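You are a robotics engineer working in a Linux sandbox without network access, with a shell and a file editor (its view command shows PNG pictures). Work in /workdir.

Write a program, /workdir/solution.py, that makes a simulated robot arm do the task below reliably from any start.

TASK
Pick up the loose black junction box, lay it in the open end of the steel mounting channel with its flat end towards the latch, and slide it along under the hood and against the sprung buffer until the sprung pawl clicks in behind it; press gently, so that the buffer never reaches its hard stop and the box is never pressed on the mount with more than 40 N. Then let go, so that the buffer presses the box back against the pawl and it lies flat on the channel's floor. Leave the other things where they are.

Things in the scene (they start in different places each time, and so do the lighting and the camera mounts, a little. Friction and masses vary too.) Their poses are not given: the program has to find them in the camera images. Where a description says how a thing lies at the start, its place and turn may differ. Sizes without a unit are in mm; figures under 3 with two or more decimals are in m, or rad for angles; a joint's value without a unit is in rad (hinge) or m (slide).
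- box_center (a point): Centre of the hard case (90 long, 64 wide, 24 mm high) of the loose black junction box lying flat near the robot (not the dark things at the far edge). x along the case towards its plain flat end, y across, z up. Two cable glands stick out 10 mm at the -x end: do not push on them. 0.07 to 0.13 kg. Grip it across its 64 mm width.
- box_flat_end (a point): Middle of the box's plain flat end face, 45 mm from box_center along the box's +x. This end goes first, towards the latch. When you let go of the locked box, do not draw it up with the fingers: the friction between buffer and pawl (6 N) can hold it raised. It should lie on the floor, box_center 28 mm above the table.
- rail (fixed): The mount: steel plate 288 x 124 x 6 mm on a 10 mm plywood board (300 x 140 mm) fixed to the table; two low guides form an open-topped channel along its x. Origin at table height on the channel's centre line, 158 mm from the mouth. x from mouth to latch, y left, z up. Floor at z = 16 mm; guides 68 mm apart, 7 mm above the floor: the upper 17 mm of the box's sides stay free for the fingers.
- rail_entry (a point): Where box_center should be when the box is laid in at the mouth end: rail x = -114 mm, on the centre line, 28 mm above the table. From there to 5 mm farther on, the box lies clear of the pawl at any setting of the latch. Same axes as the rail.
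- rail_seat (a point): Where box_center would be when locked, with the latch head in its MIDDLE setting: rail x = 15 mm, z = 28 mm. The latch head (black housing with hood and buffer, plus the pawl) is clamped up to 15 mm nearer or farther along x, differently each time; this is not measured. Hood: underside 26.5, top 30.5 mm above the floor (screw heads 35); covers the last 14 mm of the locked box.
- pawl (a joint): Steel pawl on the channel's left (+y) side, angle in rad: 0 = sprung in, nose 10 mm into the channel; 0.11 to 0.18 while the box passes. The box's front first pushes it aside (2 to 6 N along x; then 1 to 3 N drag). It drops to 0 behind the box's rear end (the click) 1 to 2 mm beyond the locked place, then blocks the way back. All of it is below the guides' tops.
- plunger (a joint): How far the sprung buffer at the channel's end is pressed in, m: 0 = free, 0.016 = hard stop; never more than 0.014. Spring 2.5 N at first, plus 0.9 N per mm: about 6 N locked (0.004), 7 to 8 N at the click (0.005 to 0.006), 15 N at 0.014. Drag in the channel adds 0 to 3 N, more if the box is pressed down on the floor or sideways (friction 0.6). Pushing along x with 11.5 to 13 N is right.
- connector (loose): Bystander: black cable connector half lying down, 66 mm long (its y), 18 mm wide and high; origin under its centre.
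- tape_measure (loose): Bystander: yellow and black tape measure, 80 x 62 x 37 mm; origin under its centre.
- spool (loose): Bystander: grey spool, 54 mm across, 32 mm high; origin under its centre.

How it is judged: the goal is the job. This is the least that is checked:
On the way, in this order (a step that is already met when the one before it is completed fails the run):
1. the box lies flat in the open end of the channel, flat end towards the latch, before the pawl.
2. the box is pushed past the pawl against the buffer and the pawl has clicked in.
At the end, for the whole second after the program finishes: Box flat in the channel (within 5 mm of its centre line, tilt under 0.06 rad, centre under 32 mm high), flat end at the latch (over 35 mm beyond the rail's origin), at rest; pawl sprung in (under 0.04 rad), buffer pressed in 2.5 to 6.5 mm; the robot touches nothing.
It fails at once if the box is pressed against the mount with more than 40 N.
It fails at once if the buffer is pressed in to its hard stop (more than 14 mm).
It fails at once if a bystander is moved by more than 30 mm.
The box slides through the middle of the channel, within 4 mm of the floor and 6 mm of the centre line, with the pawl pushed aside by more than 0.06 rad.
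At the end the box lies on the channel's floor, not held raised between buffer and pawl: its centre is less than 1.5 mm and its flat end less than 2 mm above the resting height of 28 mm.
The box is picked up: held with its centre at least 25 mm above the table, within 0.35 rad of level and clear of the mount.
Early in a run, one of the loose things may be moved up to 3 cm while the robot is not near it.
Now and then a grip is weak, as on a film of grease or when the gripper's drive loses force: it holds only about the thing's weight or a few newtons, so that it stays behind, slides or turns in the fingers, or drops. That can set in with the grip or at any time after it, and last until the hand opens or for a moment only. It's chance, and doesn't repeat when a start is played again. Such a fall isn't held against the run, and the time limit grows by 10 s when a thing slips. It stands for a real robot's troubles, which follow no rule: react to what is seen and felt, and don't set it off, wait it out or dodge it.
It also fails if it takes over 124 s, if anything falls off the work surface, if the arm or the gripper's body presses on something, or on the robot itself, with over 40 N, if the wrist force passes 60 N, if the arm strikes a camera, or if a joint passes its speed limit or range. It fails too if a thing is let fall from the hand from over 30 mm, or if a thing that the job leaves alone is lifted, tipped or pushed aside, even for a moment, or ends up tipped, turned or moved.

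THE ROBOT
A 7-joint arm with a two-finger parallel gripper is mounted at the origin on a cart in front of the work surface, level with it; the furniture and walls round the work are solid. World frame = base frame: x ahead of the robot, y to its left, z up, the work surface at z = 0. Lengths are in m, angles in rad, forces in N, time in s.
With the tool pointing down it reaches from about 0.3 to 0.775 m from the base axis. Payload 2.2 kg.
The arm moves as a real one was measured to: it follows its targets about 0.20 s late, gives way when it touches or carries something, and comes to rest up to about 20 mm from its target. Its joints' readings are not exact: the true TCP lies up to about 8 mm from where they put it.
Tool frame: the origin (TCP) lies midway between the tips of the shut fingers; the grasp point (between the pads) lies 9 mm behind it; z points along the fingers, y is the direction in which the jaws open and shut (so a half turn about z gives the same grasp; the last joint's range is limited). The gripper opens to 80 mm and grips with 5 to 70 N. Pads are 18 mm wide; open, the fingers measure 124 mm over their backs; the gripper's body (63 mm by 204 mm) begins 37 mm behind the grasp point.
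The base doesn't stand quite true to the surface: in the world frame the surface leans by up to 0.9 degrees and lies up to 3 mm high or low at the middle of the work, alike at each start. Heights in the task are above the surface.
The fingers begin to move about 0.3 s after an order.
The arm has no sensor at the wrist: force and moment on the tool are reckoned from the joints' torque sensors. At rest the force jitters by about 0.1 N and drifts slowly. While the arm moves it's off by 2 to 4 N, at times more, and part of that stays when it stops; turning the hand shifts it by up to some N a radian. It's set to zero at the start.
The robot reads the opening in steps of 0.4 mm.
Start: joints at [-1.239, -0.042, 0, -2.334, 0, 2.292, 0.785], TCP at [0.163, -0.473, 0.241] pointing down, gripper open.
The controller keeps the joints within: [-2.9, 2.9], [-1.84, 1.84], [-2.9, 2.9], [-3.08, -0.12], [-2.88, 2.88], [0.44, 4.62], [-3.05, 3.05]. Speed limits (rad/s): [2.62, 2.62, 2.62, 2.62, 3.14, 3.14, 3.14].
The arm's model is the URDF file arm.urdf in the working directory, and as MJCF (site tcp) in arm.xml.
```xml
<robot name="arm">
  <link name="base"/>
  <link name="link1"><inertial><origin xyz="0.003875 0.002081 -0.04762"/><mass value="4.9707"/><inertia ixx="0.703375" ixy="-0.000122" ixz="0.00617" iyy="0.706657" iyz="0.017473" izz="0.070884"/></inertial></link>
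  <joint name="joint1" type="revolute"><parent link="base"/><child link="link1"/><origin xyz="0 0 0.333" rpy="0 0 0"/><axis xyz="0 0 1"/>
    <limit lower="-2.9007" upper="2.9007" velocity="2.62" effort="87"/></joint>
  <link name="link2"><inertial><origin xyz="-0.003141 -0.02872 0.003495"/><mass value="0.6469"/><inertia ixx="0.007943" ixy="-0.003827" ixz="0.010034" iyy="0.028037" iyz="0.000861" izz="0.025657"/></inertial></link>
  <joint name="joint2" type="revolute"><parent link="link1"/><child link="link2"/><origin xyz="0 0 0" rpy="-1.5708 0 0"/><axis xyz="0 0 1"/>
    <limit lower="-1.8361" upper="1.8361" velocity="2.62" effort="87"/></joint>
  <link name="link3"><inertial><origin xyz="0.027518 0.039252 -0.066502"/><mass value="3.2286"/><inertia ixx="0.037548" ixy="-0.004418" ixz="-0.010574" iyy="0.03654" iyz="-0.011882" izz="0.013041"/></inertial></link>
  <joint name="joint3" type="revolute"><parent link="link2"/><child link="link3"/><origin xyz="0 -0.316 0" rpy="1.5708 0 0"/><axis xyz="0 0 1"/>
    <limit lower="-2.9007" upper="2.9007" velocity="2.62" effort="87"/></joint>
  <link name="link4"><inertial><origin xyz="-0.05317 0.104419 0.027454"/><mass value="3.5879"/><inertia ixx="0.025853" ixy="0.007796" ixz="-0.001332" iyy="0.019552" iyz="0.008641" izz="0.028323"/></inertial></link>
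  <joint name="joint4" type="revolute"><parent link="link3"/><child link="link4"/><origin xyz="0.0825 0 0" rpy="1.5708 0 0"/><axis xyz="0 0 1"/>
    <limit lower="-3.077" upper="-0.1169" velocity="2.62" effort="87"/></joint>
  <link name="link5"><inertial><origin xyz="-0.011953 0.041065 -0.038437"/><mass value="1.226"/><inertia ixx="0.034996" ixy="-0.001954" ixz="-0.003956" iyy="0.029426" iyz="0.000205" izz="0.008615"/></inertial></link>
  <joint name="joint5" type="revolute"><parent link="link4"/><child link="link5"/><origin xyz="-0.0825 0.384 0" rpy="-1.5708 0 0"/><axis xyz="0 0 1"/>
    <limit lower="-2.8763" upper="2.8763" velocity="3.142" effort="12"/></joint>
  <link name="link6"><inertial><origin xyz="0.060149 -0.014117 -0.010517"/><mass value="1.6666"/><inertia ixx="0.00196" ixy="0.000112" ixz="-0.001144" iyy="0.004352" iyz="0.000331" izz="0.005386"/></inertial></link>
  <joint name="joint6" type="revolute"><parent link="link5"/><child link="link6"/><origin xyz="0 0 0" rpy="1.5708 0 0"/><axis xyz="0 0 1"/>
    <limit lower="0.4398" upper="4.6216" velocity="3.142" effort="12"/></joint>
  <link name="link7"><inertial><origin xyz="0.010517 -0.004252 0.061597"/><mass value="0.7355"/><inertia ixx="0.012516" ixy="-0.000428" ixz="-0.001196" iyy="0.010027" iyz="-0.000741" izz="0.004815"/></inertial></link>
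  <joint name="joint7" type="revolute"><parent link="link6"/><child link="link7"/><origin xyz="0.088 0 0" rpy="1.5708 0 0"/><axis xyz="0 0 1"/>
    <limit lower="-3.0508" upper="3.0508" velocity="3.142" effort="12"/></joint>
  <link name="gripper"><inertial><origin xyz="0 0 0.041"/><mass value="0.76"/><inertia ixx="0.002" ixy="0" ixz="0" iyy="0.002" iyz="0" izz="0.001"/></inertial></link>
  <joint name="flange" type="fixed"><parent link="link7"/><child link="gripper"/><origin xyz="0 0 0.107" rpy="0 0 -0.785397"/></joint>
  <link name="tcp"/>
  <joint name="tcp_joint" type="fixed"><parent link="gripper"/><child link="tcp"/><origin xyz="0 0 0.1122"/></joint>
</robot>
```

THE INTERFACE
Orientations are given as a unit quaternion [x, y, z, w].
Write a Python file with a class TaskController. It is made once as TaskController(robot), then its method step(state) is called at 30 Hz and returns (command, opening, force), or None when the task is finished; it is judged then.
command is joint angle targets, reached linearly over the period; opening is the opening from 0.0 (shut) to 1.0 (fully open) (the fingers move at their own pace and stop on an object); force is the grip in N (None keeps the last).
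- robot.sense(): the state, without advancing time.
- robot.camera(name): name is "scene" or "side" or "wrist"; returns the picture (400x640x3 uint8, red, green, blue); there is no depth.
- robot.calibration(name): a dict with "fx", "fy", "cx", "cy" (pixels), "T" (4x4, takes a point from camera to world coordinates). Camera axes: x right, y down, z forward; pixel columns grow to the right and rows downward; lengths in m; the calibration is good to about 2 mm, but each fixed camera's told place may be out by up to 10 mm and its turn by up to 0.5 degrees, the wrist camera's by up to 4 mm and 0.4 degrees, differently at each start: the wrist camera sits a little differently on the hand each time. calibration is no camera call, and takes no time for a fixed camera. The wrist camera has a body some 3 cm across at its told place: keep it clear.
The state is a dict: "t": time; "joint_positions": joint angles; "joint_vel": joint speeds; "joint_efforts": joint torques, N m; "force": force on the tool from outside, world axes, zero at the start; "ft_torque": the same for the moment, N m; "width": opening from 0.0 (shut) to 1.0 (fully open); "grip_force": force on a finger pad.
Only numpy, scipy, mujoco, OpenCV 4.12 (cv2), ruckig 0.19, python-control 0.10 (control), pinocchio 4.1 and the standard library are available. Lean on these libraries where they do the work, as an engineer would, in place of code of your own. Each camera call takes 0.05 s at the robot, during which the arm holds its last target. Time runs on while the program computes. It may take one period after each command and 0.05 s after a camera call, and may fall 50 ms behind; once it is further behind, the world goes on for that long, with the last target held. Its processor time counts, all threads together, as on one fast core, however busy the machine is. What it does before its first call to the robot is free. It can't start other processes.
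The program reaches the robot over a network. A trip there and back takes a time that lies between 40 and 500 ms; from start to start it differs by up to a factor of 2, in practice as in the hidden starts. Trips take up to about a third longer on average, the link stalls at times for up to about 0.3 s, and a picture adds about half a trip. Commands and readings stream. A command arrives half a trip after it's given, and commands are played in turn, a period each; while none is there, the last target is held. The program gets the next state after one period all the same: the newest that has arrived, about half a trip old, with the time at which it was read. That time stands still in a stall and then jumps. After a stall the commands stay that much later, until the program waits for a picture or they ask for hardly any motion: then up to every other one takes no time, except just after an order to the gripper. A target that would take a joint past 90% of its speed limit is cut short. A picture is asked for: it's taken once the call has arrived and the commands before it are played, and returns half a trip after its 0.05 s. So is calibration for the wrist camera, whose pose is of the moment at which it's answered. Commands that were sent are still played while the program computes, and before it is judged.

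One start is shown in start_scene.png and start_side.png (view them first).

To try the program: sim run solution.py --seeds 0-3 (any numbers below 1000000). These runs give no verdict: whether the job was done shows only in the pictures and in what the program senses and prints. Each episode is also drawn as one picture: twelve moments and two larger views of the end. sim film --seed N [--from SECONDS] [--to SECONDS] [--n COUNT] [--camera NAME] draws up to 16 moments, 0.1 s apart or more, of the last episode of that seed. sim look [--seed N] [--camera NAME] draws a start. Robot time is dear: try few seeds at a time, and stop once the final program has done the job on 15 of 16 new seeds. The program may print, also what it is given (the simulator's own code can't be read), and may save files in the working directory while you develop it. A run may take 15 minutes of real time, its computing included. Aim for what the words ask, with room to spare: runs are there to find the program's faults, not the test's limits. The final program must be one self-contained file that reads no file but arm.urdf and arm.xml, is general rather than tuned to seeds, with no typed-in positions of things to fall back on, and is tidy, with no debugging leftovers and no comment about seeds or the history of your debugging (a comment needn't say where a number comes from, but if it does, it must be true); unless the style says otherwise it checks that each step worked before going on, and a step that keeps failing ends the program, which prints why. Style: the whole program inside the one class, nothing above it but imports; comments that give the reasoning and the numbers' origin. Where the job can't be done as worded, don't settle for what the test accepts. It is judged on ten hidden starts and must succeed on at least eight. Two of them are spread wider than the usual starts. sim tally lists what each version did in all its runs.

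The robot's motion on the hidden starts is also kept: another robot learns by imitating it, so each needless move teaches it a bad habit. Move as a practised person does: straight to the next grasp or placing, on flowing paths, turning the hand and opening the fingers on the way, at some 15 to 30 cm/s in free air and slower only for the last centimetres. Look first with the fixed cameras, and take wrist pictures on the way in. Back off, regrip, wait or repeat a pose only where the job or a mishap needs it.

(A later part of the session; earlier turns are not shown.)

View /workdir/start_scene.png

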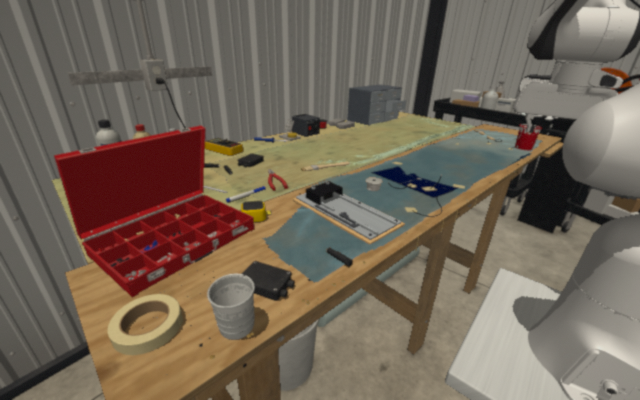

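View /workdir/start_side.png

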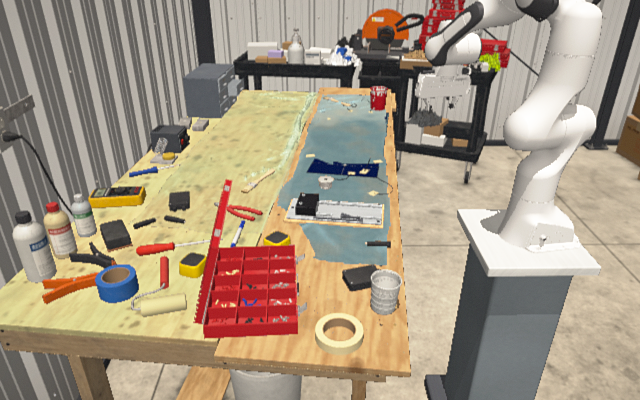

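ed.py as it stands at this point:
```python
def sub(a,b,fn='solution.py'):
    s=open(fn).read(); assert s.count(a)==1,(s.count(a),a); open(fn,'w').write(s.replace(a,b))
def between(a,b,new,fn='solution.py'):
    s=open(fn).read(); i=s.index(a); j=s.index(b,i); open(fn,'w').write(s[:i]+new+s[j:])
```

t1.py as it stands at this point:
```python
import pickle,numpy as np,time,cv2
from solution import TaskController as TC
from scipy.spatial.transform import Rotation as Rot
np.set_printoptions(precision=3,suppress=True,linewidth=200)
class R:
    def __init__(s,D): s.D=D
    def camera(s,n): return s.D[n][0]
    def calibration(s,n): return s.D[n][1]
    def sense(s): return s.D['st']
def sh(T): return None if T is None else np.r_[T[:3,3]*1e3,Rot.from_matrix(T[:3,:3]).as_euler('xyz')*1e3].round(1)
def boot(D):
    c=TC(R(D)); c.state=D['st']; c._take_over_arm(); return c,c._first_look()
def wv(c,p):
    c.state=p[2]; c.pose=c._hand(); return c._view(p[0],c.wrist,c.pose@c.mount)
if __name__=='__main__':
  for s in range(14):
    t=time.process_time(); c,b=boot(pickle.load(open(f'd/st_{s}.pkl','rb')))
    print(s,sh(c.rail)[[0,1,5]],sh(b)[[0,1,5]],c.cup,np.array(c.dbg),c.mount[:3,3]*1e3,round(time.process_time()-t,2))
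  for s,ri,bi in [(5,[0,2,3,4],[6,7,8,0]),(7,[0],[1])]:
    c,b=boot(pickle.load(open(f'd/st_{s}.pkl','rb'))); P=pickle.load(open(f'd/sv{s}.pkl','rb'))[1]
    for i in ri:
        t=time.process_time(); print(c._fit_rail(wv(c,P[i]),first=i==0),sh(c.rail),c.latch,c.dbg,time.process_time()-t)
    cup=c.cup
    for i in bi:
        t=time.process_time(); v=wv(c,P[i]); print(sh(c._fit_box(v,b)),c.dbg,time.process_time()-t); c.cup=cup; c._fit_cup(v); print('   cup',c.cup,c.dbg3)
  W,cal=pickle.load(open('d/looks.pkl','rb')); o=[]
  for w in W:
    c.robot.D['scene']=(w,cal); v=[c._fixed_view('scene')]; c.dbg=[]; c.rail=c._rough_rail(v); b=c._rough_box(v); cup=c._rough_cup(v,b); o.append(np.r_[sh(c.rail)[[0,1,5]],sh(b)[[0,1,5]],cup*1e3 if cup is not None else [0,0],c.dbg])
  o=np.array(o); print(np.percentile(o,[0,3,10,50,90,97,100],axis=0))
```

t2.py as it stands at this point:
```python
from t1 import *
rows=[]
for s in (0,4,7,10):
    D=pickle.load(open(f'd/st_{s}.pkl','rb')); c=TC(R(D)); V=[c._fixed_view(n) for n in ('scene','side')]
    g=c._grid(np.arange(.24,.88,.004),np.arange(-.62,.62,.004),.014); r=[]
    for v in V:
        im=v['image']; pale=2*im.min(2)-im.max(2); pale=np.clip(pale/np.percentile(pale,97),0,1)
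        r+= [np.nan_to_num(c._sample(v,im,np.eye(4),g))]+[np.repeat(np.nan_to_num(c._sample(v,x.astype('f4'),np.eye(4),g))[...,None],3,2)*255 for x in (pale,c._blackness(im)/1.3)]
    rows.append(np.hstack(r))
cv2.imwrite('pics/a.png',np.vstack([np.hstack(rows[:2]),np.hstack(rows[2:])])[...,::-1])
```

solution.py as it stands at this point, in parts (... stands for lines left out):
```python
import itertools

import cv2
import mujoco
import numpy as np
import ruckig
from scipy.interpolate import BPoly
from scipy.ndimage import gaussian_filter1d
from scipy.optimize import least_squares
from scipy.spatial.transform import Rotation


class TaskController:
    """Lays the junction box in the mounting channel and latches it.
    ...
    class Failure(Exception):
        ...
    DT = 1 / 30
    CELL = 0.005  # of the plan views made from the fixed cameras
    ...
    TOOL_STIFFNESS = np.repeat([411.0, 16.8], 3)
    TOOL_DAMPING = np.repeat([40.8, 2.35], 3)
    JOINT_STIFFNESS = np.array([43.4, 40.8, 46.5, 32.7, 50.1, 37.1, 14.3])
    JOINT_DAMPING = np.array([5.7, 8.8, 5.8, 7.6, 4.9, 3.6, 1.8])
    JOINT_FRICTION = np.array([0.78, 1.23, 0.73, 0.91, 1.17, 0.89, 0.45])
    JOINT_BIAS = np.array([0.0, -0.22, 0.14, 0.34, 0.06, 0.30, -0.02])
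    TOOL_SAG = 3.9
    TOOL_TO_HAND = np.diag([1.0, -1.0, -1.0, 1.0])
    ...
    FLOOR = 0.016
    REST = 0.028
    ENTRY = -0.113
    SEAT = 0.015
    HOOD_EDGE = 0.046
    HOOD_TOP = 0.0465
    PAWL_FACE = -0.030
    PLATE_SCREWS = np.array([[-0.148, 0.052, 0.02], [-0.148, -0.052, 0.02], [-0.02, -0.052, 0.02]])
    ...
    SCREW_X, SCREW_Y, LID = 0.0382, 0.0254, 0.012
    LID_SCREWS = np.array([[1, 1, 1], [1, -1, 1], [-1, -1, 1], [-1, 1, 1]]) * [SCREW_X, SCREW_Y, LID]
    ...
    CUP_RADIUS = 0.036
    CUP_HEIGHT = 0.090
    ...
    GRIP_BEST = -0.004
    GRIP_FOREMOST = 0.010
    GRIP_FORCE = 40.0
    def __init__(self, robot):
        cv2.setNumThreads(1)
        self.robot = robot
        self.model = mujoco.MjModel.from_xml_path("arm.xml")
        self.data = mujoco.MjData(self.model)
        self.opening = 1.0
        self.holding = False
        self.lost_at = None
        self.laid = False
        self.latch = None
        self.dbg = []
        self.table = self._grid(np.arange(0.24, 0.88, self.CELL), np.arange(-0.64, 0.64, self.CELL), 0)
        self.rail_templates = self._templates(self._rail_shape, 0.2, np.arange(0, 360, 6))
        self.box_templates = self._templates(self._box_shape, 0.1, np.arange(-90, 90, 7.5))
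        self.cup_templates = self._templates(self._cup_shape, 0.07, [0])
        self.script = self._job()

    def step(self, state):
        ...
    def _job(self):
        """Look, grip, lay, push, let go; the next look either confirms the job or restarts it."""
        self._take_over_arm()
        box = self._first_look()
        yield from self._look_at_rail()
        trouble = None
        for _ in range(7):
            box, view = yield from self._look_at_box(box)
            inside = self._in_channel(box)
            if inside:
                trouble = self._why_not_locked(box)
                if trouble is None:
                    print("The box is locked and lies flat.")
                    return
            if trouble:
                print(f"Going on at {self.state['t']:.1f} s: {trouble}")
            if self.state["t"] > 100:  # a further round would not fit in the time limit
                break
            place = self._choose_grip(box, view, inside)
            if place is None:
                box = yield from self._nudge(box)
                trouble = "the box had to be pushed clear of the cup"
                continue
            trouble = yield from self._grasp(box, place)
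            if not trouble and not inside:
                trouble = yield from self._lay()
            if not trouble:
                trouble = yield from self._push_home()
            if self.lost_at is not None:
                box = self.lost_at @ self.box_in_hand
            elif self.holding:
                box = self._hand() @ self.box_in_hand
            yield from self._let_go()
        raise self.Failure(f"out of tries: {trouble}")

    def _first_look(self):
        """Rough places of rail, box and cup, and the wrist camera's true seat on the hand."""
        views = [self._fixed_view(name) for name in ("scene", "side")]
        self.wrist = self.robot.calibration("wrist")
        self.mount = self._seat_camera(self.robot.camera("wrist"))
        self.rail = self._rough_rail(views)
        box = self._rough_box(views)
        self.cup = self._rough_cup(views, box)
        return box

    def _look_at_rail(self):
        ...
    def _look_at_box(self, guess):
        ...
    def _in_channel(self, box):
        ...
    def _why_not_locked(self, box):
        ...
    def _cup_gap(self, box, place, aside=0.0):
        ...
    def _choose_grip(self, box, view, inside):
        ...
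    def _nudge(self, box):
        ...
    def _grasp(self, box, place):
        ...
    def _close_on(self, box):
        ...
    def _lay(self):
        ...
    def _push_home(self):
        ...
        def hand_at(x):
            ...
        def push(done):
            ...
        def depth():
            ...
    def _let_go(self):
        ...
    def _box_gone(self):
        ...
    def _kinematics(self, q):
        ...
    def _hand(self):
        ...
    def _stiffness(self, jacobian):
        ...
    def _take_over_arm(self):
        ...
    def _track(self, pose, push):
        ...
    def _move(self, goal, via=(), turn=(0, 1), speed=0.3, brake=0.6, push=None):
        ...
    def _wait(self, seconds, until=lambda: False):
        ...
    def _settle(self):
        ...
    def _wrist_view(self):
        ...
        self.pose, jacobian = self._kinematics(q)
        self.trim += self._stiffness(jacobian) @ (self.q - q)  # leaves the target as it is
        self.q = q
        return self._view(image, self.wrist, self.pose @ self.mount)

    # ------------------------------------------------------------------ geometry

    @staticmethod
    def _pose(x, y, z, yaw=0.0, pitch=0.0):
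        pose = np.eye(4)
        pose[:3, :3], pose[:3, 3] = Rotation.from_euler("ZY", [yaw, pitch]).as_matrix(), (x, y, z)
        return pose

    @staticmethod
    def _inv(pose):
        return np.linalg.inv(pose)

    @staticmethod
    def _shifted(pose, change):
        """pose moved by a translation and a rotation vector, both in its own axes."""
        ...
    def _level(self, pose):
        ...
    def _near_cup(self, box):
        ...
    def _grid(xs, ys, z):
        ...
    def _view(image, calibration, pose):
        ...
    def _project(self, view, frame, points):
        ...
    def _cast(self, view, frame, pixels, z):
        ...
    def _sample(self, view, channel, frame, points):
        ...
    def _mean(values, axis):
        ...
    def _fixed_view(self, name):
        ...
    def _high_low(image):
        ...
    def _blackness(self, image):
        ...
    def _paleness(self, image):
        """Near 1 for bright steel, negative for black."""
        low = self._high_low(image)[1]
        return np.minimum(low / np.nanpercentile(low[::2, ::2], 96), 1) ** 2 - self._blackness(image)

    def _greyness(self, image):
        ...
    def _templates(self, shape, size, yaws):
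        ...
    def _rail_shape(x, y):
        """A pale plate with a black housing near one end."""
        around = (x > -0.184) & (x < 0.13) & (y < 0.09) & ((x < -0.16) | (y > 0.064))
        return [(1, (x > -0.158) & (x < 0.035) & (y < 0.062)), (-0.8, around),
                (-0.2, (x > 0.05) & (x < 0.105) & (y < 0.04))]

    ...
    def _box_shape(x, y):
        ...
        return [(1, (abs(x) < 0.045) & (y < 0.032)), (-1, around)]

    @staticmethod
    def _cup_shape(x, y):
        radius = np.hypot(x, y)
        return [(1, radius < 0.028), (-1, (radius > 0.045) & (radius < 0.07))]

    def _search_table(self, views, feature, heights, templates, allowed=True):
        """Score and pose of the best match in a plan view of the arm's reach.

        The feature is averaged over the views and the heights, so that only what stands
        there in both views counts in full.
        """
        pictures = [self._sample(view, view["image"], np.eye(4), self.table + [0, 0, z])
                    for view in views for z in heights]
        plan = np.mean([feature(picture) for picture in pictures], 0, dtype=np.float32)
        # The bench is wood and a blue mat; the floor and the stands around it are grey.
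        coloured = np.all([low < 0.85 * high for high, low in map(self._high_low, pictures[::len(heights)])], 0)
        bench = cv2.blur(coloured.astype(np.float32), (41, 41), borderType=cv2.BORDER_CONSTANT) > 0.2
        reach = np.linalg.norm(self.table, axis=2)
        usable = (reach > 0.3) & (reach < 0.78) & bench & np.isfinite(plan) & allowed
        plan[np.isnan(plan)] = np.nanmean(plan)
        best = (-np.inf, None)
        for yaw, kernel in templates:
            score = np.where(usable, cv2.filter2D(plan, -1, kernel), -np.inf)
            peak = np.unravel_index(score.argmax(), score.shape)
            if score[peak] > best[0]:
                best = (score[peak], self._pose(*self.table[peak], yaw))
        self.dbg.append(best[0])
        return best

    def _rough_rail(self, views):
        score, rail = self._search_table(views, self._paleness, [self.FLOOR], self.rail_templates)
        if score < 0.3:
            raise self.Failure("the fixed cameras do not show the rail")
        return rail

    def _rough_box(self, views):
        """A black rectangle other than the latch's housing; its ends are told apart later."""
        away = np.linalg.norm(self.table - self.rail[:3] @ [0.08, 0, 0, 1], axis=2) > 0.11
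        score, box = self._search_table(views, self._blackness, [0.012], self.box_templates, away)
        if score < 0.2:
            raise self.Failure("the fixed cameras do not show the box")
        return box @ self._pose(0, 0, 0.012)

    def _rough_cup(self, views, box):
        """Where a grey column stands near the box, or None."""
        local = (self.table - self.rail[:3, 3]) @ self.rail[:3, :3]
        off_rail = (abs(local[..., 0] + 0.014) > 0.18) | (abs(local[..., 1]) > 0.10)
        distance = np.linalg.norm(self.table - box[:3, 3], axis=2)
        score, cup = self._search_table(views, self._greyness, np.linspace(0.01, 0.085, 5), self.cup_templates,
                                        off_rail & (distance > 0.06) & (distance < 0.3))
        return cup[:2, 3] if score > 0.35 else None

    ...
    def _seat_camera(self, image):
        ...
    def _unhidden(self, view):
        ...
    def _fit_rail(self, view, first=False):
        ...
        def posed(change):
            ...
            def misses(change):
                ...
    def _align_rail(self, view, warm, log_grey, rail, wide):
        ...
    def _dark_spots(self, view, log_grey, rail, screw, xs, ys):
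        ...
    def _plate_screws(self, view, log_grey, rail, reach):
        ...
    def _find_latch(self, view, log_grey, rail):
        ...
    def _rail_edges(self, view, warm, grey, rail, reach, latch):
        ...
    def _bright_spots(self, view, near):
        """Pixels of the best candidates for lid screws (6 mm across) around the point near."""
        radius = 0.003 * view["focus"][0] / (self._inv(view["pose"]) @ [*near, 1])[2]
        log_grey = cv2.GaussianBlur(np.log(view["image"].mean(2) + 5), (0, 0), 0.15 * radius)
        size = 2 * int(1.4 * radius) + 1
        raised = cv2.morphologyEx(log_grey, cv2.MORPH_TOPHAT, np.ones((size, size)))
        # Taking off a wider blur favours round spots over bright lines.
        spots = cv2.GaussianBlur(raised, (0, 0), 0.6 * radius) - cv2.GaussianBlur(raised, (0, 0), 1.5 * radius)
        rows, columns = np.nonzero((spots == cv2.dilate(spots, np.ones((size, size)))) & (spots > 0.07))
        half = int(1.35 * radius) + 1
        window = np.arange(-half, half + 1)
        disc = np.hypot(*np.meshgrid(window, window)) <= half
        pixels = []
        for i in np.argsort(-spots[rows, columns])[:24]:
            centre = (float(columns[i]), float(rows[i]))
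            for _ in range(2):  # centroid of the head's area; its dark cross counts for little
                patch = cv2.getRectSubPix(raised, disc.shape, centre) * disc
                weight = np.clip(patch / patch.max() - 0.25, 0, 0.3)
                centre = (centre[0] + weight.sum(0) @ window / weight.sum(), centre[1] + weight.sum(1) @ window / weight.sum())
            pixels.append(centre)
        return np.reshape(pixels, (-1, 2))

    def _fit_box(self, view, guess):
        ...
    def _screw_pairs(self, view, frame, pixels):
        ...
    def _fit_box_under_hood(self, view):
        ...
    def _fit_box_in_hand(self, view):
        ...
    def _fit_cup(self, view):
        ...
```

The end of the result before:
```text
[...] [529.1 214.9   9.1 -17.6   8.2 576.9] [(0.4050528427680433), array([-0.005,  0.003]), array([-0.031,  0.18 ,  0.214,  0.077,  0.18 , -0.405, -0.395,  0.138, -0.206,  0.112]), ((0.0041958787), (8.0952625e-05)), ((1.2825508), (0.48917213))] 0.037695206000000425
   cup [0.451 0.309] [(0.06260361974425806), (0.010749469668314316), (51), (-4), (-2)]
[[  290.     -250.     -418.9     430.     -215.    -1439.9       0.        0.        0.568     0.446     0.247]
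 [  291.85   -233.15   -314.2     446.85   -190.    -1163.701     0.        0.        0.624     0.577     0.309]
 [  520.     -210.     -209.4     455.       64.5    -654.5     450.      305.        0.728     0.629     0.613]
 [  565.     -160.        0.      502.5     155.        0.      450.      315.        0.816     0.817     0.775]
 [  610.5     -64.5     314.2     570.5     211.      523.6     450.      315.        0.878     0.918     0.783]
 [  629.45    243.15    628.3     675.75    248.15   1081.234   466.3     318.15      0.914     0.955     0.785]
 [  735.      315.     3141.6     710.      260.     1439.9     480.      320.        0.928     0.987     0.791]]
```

```bash
cd /workdir; python - <<'E'
from ed import *
sub('(x < 0.13) & (y < 0.09)','(x < 0.03) & (y < 0.095)')
sub('''(-0.8, around),
                (-0.2, (x > 0.05) & (x < 0.105) & (y < 0.04))]''','''(-0.7, around),
                (-0.3, (x > 0.05) & (x < 0.11) & (y < 0.06))]''')
sub('** 2 - self._blackness(image)','** 2 - 0.5 * self._blackness(image)')
E
OMP_NUM_THREADS=1 python t1.py 2>&1 | sed 's/np.float..//g; s/np.int64//g' | grep -v '^True\|cup\|^\[ *[45]'
cat > t3.py <<'E'
from t1 import *
ims=[]
for s,I in [(5,[0,6,8]),(7,[1])]:
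  c,b=boot(pickle.load(open(f'd/st_{s}.pkl','rb'))); P=pickle.load(open(f'd/sv{s}.pkl','rb'))[1]
  for i in I:
    v=wv(c,P[i]); im=P[i][0].copy()
    for n,p in enumerate(c._bright_spots(v,b[:3,3])): cv2.circle(im,tuple(int(x) for x in p),8,(255,0,0)); cv2.putText(im,str(n),(int(p[0])+8,int(p[1])),0,.4,(255,0,0))
    ims.append(im)
cv2.imwrite('pics/a.png',np.vstack([np.hstack(ims[:2]),np.hstack(ims[2:])])[...,::-1])
E
python t3.py
```

View /workdir/pics/a.png

```text
0 [580. -95.   0.] [515. 195.   0.] [0.45  0.315] [0.633 0.888 0.683] [76.901  9.68  87.832] 0.64
1 [ 490.  -180.  2827.4] [ 685.  -255.  1439.9] None [0.478 0.826 0.229] [77.298 13.377 87.267] 0.62
2 [ 615.   -65.  -314.2] [ 525.   200.  -523.6] [0.46  0.315] [0.666 0.737 0.593] [78.232 12.443 88.614] 0.64
3 [ 550. -235.    0.] [500. 150.   0.] [0.45  0.315] [0.601 0.84  0.685] [74.918 12.283 86.911] 0.61
4 [ 665.  -245.  -314.2] [490.  125.  392.7] [0.455 0.31 ] [0.538 0.693 0.678] [74.595 12.153 91.263] 0.6
5 [ 580.  -155.  -209.4] [ 460.   185.  -261.8] [0.46 0.31] [0.679 0.776 0.439] [72.991 13.018 90.5  ] 0.6
6 [ 580.  -160.  -209.4] [535.   85.  392.7] [0.455 0.315] [0.625 0.761 0.685] [75.422 13.282 85.915] 0.62
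7 [ 575.  -125.  -314.2] [530.  230.  654.5] [0.455 0.31 ] [0.64  0.652 0.658] [75.367 10.991 87.567] 0.58
8 [ 565.  -110.  -104.7] [ 470.   120.  -392.7] [0.45 0.31] [0.566 0.597 0.655] [76.33  10.641 87.52 ] 0.6
9 [590. -90.   0.] [ 445.   165.  -130.9] [0.455 0.31 ] [0.581 0.661 0.61 ] [75.491 13.478 87.468] 0.66
10 [ 555.  -145.  -314.2] [435. 135.   0.] [0.45 0.32] [0.506 0.648 0.662] [77.748  9.884 90.096] 0.62
11 [ 645.  -240.  -418.9] [570.   65.  654.5] [0.465 0.305] [0.644 0.647 0.633] [78.483 13.099 89.387] 0.63
12 [ 630.  -240.  -314.2] [550. 110.   0.] [0.455 0.31 ] [0.674 0.897 0.621] [74.134 11.928 86.391] 0.64
13 [ 550.  -140.  -209.4] [550.  115.  130.9] [0.45 0.31] [0.701 0.935 0.674] [75.524 13.921 86.687] 0.64
None [(0.4982278472503074), array([0.012, 0.003]), array([-0.331,  0.038,  0.195,  0.307,  0.369, -0.012, -0.207, -0.361,  0.498,  0.12 ]), ((0.0), (0.01618721)), ((0.63395023), (0.69643223))] 0.023871587999998667
[[  295.     -255.     -418.9     430.     -250.    -1439.9       0.     -215.        0.432     0.446     0.314]
 [  511.85   -228.15   -380.161   445.       56.85   -867.867   450.      298.7       0.505     0.577     0.579]
 [  519.5    -215.     -314.2     454.5      84.     -654.5     450.      315.        0.587     0.618     0.736]
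 [  570.     -162.5    -209.4     495.      160.        0.      450.      315.        0.672     0.809     0.776]
 [  605.5     -94.5       0.      560.5     211.      392.7     450.5     315.        0.723     0.918     0.783]
 [  615.      -62.4       0.      575.      248.15    523.6     470.      318.15      0.746     0.971     0.785]
 [  660.      315.     2618.      710.      260.      916.3     580.      320.        0.76      1.002     0.791]]
```

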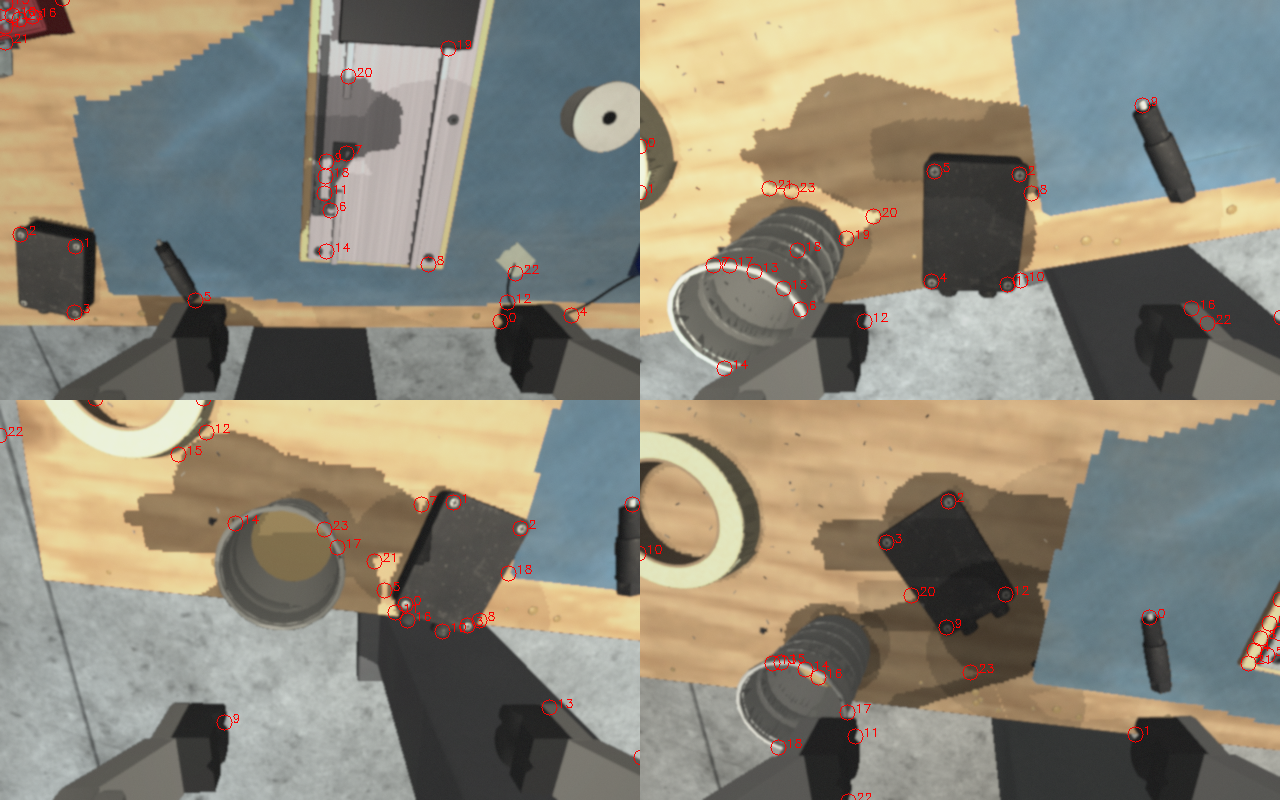

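```bash
cd /workdir; python - <<'E'
from ed import *
between('    def _search_table','    def _rough_box','''    def _plan_view(self, views, feature, heights):
        """The feature on the table's grid, averaged over the views and the heights, so that
        only what stands there in both views counts in full. Unseen cells get the mean."""
        plan = np.mean([feature(self._sample(view, view["image"], np.eye(4), self.table + [0, 0, z]))
                        for view in views for z in heights], 0, dtype=np.float32)
        return np.nan_to_num(plan, nan=np.nanmean(plan))

    def _bench(self, views):
        """Cells in reach and on the bench: that is wood and a blue mat, all around it is grey."""
        pictures = [self._sample(view, view["image"], np.eye(4), self.table) for view in views]
        coloured = np.all([low < 0.85 * high for high, low in map(self._high_low, pictures)], 0)
        share = cv2.blur(coloured.astype(np.float32), (41, 41), borderType=cv2.BORDER_CONSTANT)
        reach = np.linalg.norm(self.table, axis=2)
        return (share > 0.15) & (reach > 0.3) & (reach < 0.78)

    def _best_match(self, plan, templates, weight):
        """Score and pose of the best template match, weighted by the map weight(yaw)."""
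        best = (-np.inf, None)
        for yaw, kernel in templates:
            score = cv2.filter2D(plan, -1, kernel) * weight(yaw) * self.bench
            peak = np.unravel_index(score.argmax(), score.shape)
            if score[peak] > best[0]:
                best = (score[peak], self._pose(*self.table[peak], yaw))
        self.dbg.append(best[0])
        return best

    def _rough_rail(self, views):
        """A pale plate that has the black housing some 80 mm ahead of its origin."""
        housing = cv2.blur(self._plan_view(views, self._blackness, [0.035]), (15, 15))

        def housing_ahead(yaw):
            shift = np.c_[np.eye(2), -0.08 / self.CELL * np.array([np.cos(yaw), np.sin(yaw)])]
            return cv2.warpAffine(housing, shift, housing.shape[::-1])

        score, rail = self._best_match(self._plan_view(views, self._paleness, [self.FLOOR]),
                                       self.rail_templates, housing_ahead)
        if score < 0.08:
            raise self.Failure("the fixed cameras do not show the rail")
        return rail

''')
sub('self._search_table(views, self._blackness, [0.012], self.box_templates, away)','self._best_match(self._plan_view(views, self._blackness, [0.012]),\n                                      self.box_templates, lambda yaw: away)')
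sub('''self._search_table(views, self._greyness, np.linspace(0.01, 0.085, 5), self.cup_templates,
                                        off_rail & (distance > 0.06) & (distance < 0.3))''','''self._best_match(self._plan_view(views, self._greyness, np.linspace(0.01, 0.085, 5)),
                                      self.cup_templates, lambda yaw: off_rail & (distance > 0.06) & (distance < 0.3))''')
between('        """A pale plate with a black housing near one end."""','    @staticmethod\n    def _box_shape','''        """The plate as far as the housing, and a band around that."""
        around = (x > -0.184) & (x < 0.03) & (y < 0.095) & ((x < -0.16) | (y > 0.064))
        return [(1, (x > -0.158) & (x < 0.035) & (y < 0.062)), (-1, around)]

''')
sub('        """Near 1 for bright steel, negative for black."""\n','')
sub(' ** 2 - 0.5 * self._blackness(image)',' ** 2')
sub('np.arange(0, 360, 6)','np.arange(0, 360, 7.5)')
sub('        self.rail = self._rough_rail(views)\n','        self.bench = self._bench(views)\n        self.rail = self._rough_rail(views)\n')
sub("c.dbg=[]; c.rail","c.dbg=[]; c.bench=c._bench(v); c.rail",'t1.py')
between('        # Taking off a wider blur','        half = int(1.35','''        spots = cv2.GaussianBlur(raised, (0, 0), 0.6 * radius)
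        near_by = np.ones((2 * int(0.8 * radius) + 1,) * 2)
        rows, columns = np.nonzero((spots == cv2.dilate(spots, near_by)) & (spots > 0.08))
        # A screw has the dark lid all round it, which bright corners and lines have not.
        ring = (columns + 1j * rows)[:, None] + 1.55 * radius * np.exp(2j * np.pi * np.arange(16) / 16)
        around = map_coordinates(log_grey, [ring.imag, ring.real], order=1, mode="nearest")
        contrast = cv2.GaussianBlur(log_grey, (0, 0), 0.4 * radius)[rows, columns] - np.percentile(around, 75, axis=1)
''')
sub('np.argsort(-spots[rows, columns])[:24]','np.argsort(-contrast)[:min(14, np.sum(contrast > 0.08))]')
sub('import gaussian_filter1d','import gaussian_filter1d, map_coordinates')
E
OMP_NUM_THREADS=1 python t1.py 2>&1 | sed 's/np.float..//g; s/np.int64//g' | cut -c1-150; python t3.py
```

View /workdir/pics/a.png

```text
0 [580.  -85.  130.9] [515. 195.   0.] [0.45  0.315] [0.346 0.888 0.683] [76.901  9.68  87.832] 0.7
1 [ 585.  -205.  -261.8] [515.   95.  130.9] [0.45 0.31] [0.338 0.622 0.646] [77.298 13.377 87.267] 0.68
2 [ 600.   -60.  -261.8] [ 525.   200.  -523.6] [0.46  0.315] [0.39  0.737 0.593] [78.232 12.443 88.614] 0.68
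3 [ 550. -210.    0.] [500. 150.   0.] [0.45  0.315] [0.353 0.84  0.685] [74.918 12.283 86.911] 0.75
4 [ 655.  -215.  -261.8] [490.  125.  392.7] [0.455 0.31 ] [0.387 0.693 0.678] [74.595 12.153 91.263] 0.62
5 [ 575.  -155.  -261.8] [ 460.   185.  -261.8] [0.46 0.31] [0.488 0.776 0.439] [72.991 13.018 90.5  ] 0.66
6 [ 575.  -150.  -130.9] [535.   85.  392.7] [0.455 0.315] [0.412 0.761 0.685] [75.422 13.282 85.915] 0.59
7 [ 570.  -115.  -261.8] [530.  230.  654.5] [0.455 0.31 ] [0.366 0.652 0.658] [75.367 10.991 87.567] 0.61
8 [ 565. -105.    0.] [ 470.   120.  -392.7] [0.45 0.31] [0.309 0.597 0.655] [76.33  10.641 87.52 ] 0.61
9 [580. -90.   0.] [ 445.   165.  -130.9] [0.455 0.31 ] [0.298 0.661 0.61 ] [75.491 13.478 87.468] 0.6
10 [ 550.  -130.  -261.8] [435. 135.   0.] [0.45 0.32] [0.229 0.648 0.662] [77.748  9.884 90.096] 0.61
11 [ 640.  -225.  -261.8] [570.   65.  654.5] [0.465 0.305] [0.382 0.647 0.633] [78.483 13.099 89.387] 0.64
12 [ 625.  -235.  -261.8] [550. 110.   0.] [0.455 0.31 ] [0.421 0.897 0.621] [74.134 11.928 86.391] 0.6
13 [ 545.  -135.  -261.8] [550.  115.  130.9] [0.45 0.31] [0.441 0.935 0.674] [75.524 13.921 86.687] 0.58
True [ 589.  -163.7   -3.1  -23.    -3.5 -191.5] -0.01345139814558796 [(103), 103, 3, (0.10418900946517391), array([-0.013, -0.2  ,  0.228,  0.406,  0
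True [ 587.8 -157.7   -3.3  -21.8   -5.1 -184.8] -0.01345139814558796 [(67), 67, 1, (0.09558741051668124), array([-1.133, -0.247, -0.788, -0.123, -0.0
True [ 587.  -155.3   -2.3  -20.3   -7.2 -181.7] -0.01345139814558796 [(44), 44, 1, (0.036081117990483), array([-0.214, -0.039, -0.396,  0.058,  0.17 
True [ 588.2 -157.8   -2.2  -19.4   -7.  -183.1] -0.01345139814558796 [(66), 66, 2, (0.036208400153583606), array([ 0.098, -0.054, -0.696, -0.009,  0.
None [(66), 66, 2, (0.036208400153583606), array([ 0.098, -0.054, -0.696, -0.009,  0.533,  0.09 ,  0.012,  0.207,  0.017, -0.069,  0.   ])] 0.03260279
   cup [0.45  0.316] [(0.07007873213817124), (0.013751275087734847), (45), (-10), (4)]
None [(66), 66, 2, (0.036208400153583606), array([ 0.098, -0.054, -0.696, -0.009,  0.533,  0.09 ,  0.012,  0.207,  0.017, -0.069,  0.   ])] 0.03720482
   cup [0.46 0.31] [(0.017712174644090892), (0.0018461233843835544), (14), (2), (-22)]
[ 439.2  191.9   10.7   -5.3   -7.4 -364.8] [(0.5027615783170218), array([-0.013, -0.003]), array([ 0.371, -0.011, -0.208, -0.365, -0.335,  0.039,  0.
   cup [0.455 0.314] [(0.05904143197329963), (0.0092270781678577), (90), (-5), (2)]
None [(0.5027615783170218), array([-0.013, -0.003]), array([ 0.371, -0.011, -0.208, -0.365, -0.335,  0.039,  0.198,  0.309, -0.503, -0.122]), ((0.6338
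   cup [0.46 0.31] [(0.0), (0.0), (0), (-24), (-24)]
True [ 588.8 -126.8   -2.9  -12.7   -4.7 -204.4] -0.006999999999999989 [(88), 88, 3, (0.007460421184790329), array([ 0.351, -0.114,  0.436, -0.272, -1
[529.1 214.9   9.1 -17.5   8.4 576.9] [(0.4058039046208535), array([-0.005,  0.003]), array([-0.03 ,  0.18 ,  0.214,  0.077,  0.18 , -0.406, -0.395,  
   cup [0.451 0.309] [(0.0626059406634638), (0.010744847780965376), (51), (-4), (-2)]
[[ 500.    -240.    -261.8    430.      55.    -916.3    450.     295.       0.169    0.446    0.573]
 [ 506.85  -218.15  -261.8    445.      65.    -654.5    450.     306.85     0.243    0.577    0.636]
 [ 515.    -205.    -261.8    454.5     89.5   -654.5    450.     315.       0.314    0.618    0.757]
 [ 560.    -152.5   -130.9    495.     165.       0.     450.     315.       0.442    0.809    0.776]
 [ 595.     -90.     130.9    560.     211.     392.7    450.     315.       0.531    0.918    0.783]
 [ 603.15   -66.85   130.9    570.     248.15   523.6    466.3    318.15     0.593    0.955    0.785]
 [ 645.     -45.     261.8    575.     260.     916.3    480.     320.       0.629    0.987    0.791]]
```

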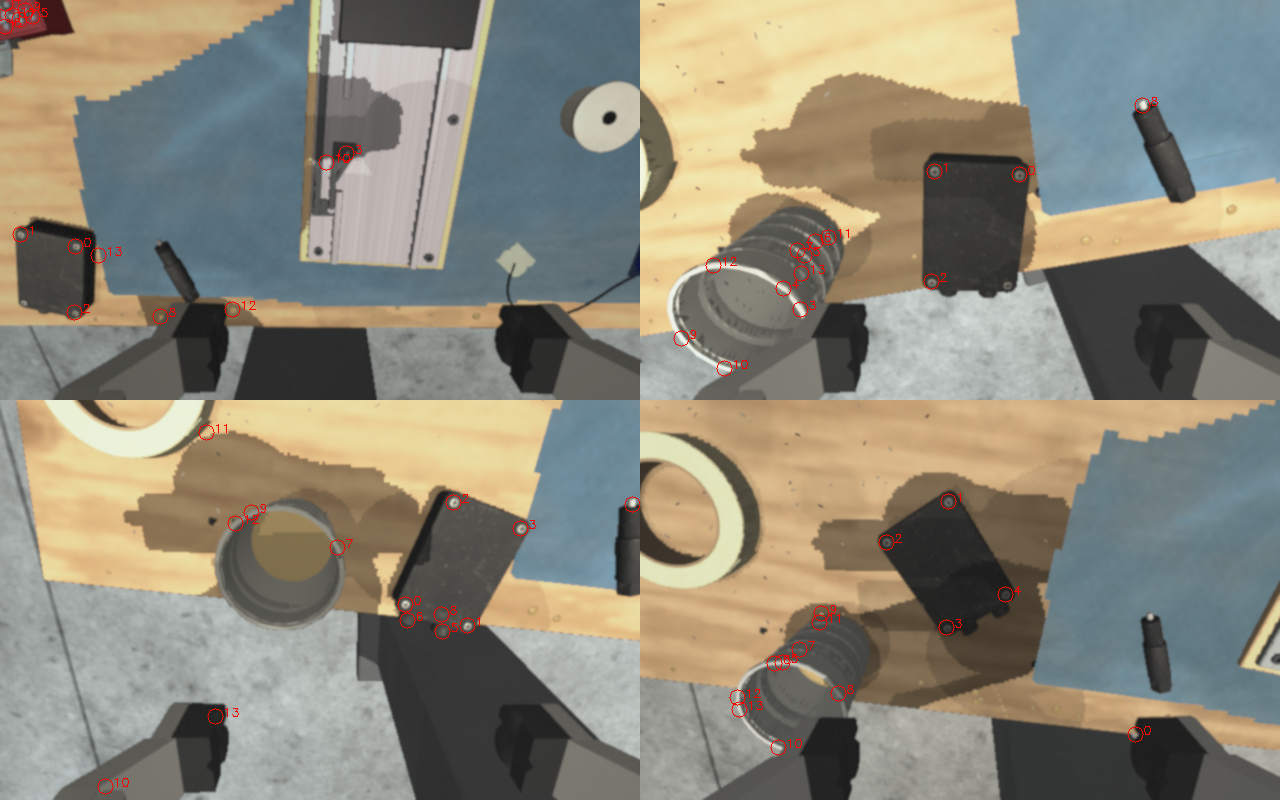

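```bash
cd /workdir; python - <<'E'
from ed import *
between('        # A screw has the dark lid','        half = int(1.35','''        # A screw has the black lid round it, which most other bright spots have not.
        ring = (columns + 1j * rows)[:, None] + 1.45 * radius * np.exp(2j * np.pi * np.arange(16) / 16)
        around = np.median(map_coordinates(log_grey, [ring.imag, ring.real], order=1, mode="nearest"), axis=1)
        contrast = cv2.GaussianBlur(log_grey, (0, 0), 0.4 * radius)[rows, columns] - around
        merit = np.where(contrast > 0.1, contrast - 0.3 * around, -np.inf)
''')
sub('np.argsort(-contrast)[:min(14, np.sum(contrast > 0.08))]','np.argsort(-merit)[:min(18, np.isfinite(merit).sum())]')
sub('score < 0.08','score < 0.05')
E
OMP_NUM_THREADS=1 python t1.py 2>&1 | sed 's/np.float..//g; s/np.int64//g' | cut -c1-150 | sed -n 19,28p
cat > devtail.py <<'E'

import pickle, os, time
np.set_printoptions(precision=2, suppress=True, linewidth=200)
_Base = TaskController
def sh(T): return None if T is None else np.r_[T[:3,3]*1e3,Rotation.from_matrix(T[:3,:3]).as_euler('xyz')*1e3].round(1)
class TaskController(_Base):
    def __init__(s, robot):
        s.log=[]; s.views=[]; s.raw={}; s.ev=[]
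        class Rb:
            def sense(_): return robot.sense()
            def calibration(_,n): c=robot.calibration(n); s.raw.setdefault('cal'+n,c); return c
            def camera(_,n): i=robot.camera(n); s.raw.setdefault(n,i); return i
        super().__init__(Rb())
    def P(s,*a): print('%.2f'%s.state['t'],*a)
    def step(s, st):
        s.raw.setdefault('st',st)
        try: r=super().step(st)
        except Exception:
            import traceback; print(traceback.format_exc()); r=None
        if r is not None: s.log.append((s.state,s.command.copy(),s.pose.copy(),s.push.copy(),s.opening,s.q.copy()))
        else:
            key='%.5f'%s.raw['calscene']['T'][0,3]; print('KEY',key)
            pickle.dump(dict(log=s.log,views=s.views,raw=s.raw,rail=s.rail,latch=s.latch),open('d/run_%s.pkl'%key,'wb'))
        return r
    def _first_look(s):
        b=super()._first_look(); s.P('rough',sh(s.rail)[[0,1,5]],sh(b)[[0,1,5]],s.cup,np.array(s.dbg),'mount',s.mount[:3,3]*1e3,'trip %.2f'%s.trip); return b
    def _wrist_view(s):
        want=s.pose; v=yield from super()._wrist_view()
        s.P('pic err',sh(s._inv(want)@s.pose),'v %.3f'%abs(s.state['joint_vel']).max(),'F',s.state['force'])
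        s.views.append(dict(image=v['image'].astype('u1'),pose=v['pose'],state=s.state,rail=s.rail,holding=s.holding,bih=getattr(s,'box_in_hand',None),cup=s.cup)); return v
    def _fit_rail(s,v,first=False):
        r=super()._fit_rail(v,first); s.P('  rail',r,sh(s.rail@s._pose(s.ENTRY,0,0)),'latch %.1f'%(1e3*(s.latch or 0)),[int(x) for x in s.dbg[:3]],s.dbg[4][:2*s.dbg[2]]/2); return r
    def _fit_box(s,v,g):
        b=super()._fit_box(v,g); s.P('  box',sh(b),None if b is None else (sh(s._inv(s.rail)@b),'miss %.2f'%s.dbg[0],np.array(s.dbg[3:]).ravel())); return b
    def _fit_box_under_hood(s,v):
        b=super()._fit_box_under_hood(v); s.P('  FINAL',None if b is None else sh(s._inv(s.rail@s._pose(s.SEAT+s.latch,0,s.REST))@b)); return b
    def _fit_box_in_hand(s,v):
        s.dbg2=[np.zeros(3),0]; r=super()._fit_box_in_hand(v); s.P('  inhand slip',r,s.dbg2[0]*1e3,'%.1f'%(s.dbg2[1]*1e3),sh(s.box_in_hand)); return r
    def _fit_cup(s,v):
        super()._fit_cup(v); s.P('  cup',s.cup*1e3,np.array(s.dbg3)*[100,100,1,1,1])
    def _choose_grip(s,b,v,i):
        p=super()._choose_grip(b,v,i); s.P('  grip',p,'gap',None if p is None else s._cup_gap(b,p)); return p
    def _close_on(s,b):
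        r=yield from super()._close_on(b); s.P('closed',r,'w %.3f'%s.state['width'],'%.1f'%s.state['grip_force'],sh(s._inv(s._hand())@b),'F',s.state['force']); return r
    def _settle(s):
        yield from super()._settle(); s.P('settled err',sh(s._inv(s.pose)@s._hand()),'F',s.rail[:3,:3].T@s.state['force'],'M',s.state['ft_torque'],'w %.3f'%s.state['width'])
E
cat > run.sh <<'E'
#!/bin/bash
cd /workdir; cat solution.py devtail.py $2 > dev.py; sim run dev.py --seeds $1 > o.txt; cat o.txt
python - <<'P'
import re,os
for m in re.finditer(r'seed (\d+):.*?KEY (\S+)',open('o.txt').read(),re.S): os.rename('d/run_%s.pkl'%m[2],'d/r%s.pkl'%m[1])
P
E
chmod +x run.sh; ./run.sh 1
```

```text
[ 437.1  192.8    9.1   -9.2   -5.8 -361. ] [(0.4090720726168229), array([-0.009, -0.005]), array([ 0.335,  0.202, -0.145, -0.409, -0.135,  0.07 , -0.
   cup [0.45  0.316] [(0.07007873213817124), (0.013751275087734847), (45), (-10), (4)]
[ 435.7  194.2    9.9   -4.8   -4.8 -358.8] [(0.5229431814459944), array([-0.013, -0.005]), array([ 0.266,  0.252, -0.088, -0.397, -0.098,  0.06 , -0.
   cup [0.46 0.31] [(0.017712174644090892), (0.0018461233843835544), (14), (2), (-22)]
[ 439.2  191.9   10.7   -5.3   -7.4 -364.8] [(0.5027615783170218), array([-0.013, -0.003]), array([ 0.371, -0.011, -0.208, -0.365, -0.335,  0.039,  0.
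   cup [0.455 0.314] [(0.05904143197329963), (0.0092270781678577), (90), (-5), (2)]
[ 461.9  177.     0.3  -22.8   -8.2 -364.8] [(0.19941498272301786), array([ 0.005, -0.002]), array([ 0.169, -0.1  , -0.178, -0.025,  0.002,  0.087,  0
   cup [0.46 0.31] [(0.0), (0.0), (0), (-24), (-24)]
True [ 588.8 -126.8   -2.9  -12.7   -4.7 -204.4] -0.006999999999999989 [(88), 88, 3, (0.007460421184790329), array([ 0.351, -0.114,  0.436, -0.272, -1
[529.1 214.9   9.1 -17.5   8.4 576.9] [(0.4058040261900544), array([ 0.005, -0.003]), array([ 0.18 , -0.406, -0.395,  0.14 , -0.03 ,  0.18 ,  0.214,  
seed 1: ran (24.61 s, 0.23 s of it while the program computed)
  peaks (forces smoothed over 0.04 s; joint_speed as a share of its limit): {'wrist_N': 9.72, 'joint_speed': 0.27}
  printed:
    0.00 rough [580.  -85.  130.9] [515. 195.   0.] [0.45 0.32] [0.35 0.89 0.68] mount [76.9   9.68 87.83] trip 0.28
    4.95 pic err [ 2.1  1.2 -0.3 -0.9  0.9  2.7] v 0.002 F [0.86 4.77 0.84]
    4.95   rail True [ 482.8 -103.3   -3.9  -13.2    0.1   80.5] latch -5.4 [103, 103, 3] [ 0.16  0.03 -0.1  -0.06 -0.11 -0.01]
    7.35 pic err [-1.   0.5 -0.7 -1.2  2.1  0.5] v 0.002 F [1.94 3.45 0.39]
    7.35   box [547.8 174.6  11.   -5.9  -0.8 -16.6] (array([-25.9, 271.5,  18.4,   7.2,   0.4, -97.1]), 'miss 0.44', array([0.48, 0.  ,  nan,  nan], dtype=float32))
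    7.35   cup [449.92 313.06] [ 4.45  0.9  55.    0.   -3.  ]
    7.35   grip -0.003999999999999976 gap 0.03748567338627259
    9.72 closed None w 0.790 40.0 [ 3.6  2.   0.4  0.4 -1.6  0.3] F [1.37 5.4  0.99]
    12.08 pic err [-0.6 -1.  -0.6  0.   0.7  3.8] v 0.002 F [ 1.74  4.1  -0.51]
    12.08   inhand slip False [-3.88  0.05  0.16] 5.8 [-0.2 -0.2  0.6 -0.  -1.6  5.8]
    12.08   rail True [482.4 -96.5  -3.  -11.7  -2.6  88.5] latch -5.4 [28, 28, 0] []
    13.70 settled err [ 1.2  2.1  7.9  0.7  0.2 -2. ] F [1.44 5.93 8.5 ] M [0.55 0.44 0.52] w 0.790
    The box came down on a guide: lifting it again.
    15.20 pic err [ 2.1  1.4  1.6 -0.6 -3.7 -3.2] v 0.002 F [ 1.35  4.55 -1.38]
    15.20   inhand slip False [0.04 0.03 0.03] -0.5 [-0.2 -0.1  0.6 -0.  -1.6  5.3]
    15.20   rail True [478.2 -96.8  -3.4 -11.6  -1.5  89.1] latch -5.4 [35, 35, 1] [5.85 0.05]
    16.83 settled err [-1.6 -0.2  1.7  0.9  3.6  1. ] F [0.5  5.53 4.39] M [0.03 0.16 0.47] w 0.790
    19.67 settled err [ 0.4 -4.2 -0.6 -1.7  3.6 -1.2] F [-6.84  1.55  0.98] M [-0.5   1.63  0.33] w 0.790
    23.12 pic err [-0.9 -1.2  2.1 -0.9 -3.3 -2.1] v 0.003 F [2.42 5.77 1.1 ]
    23.12   rail True [ 482.3 -100.5   -3.9  -11.8    1.3   83.6] latch -5.4 [88, 88, 3] [ 0.19 -0.05 -0.15 -0.23 -0.47  0.17]
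    23.12   box None None
    23.12   FINAL [-0.7 -1.9 -0.6 -0.   0.  -3.1]
    The box is locked and lies flat.
    KEY 0.13664
seed 1 drawn, picture: /workdir/pics/film_19_1.png
1 run
```

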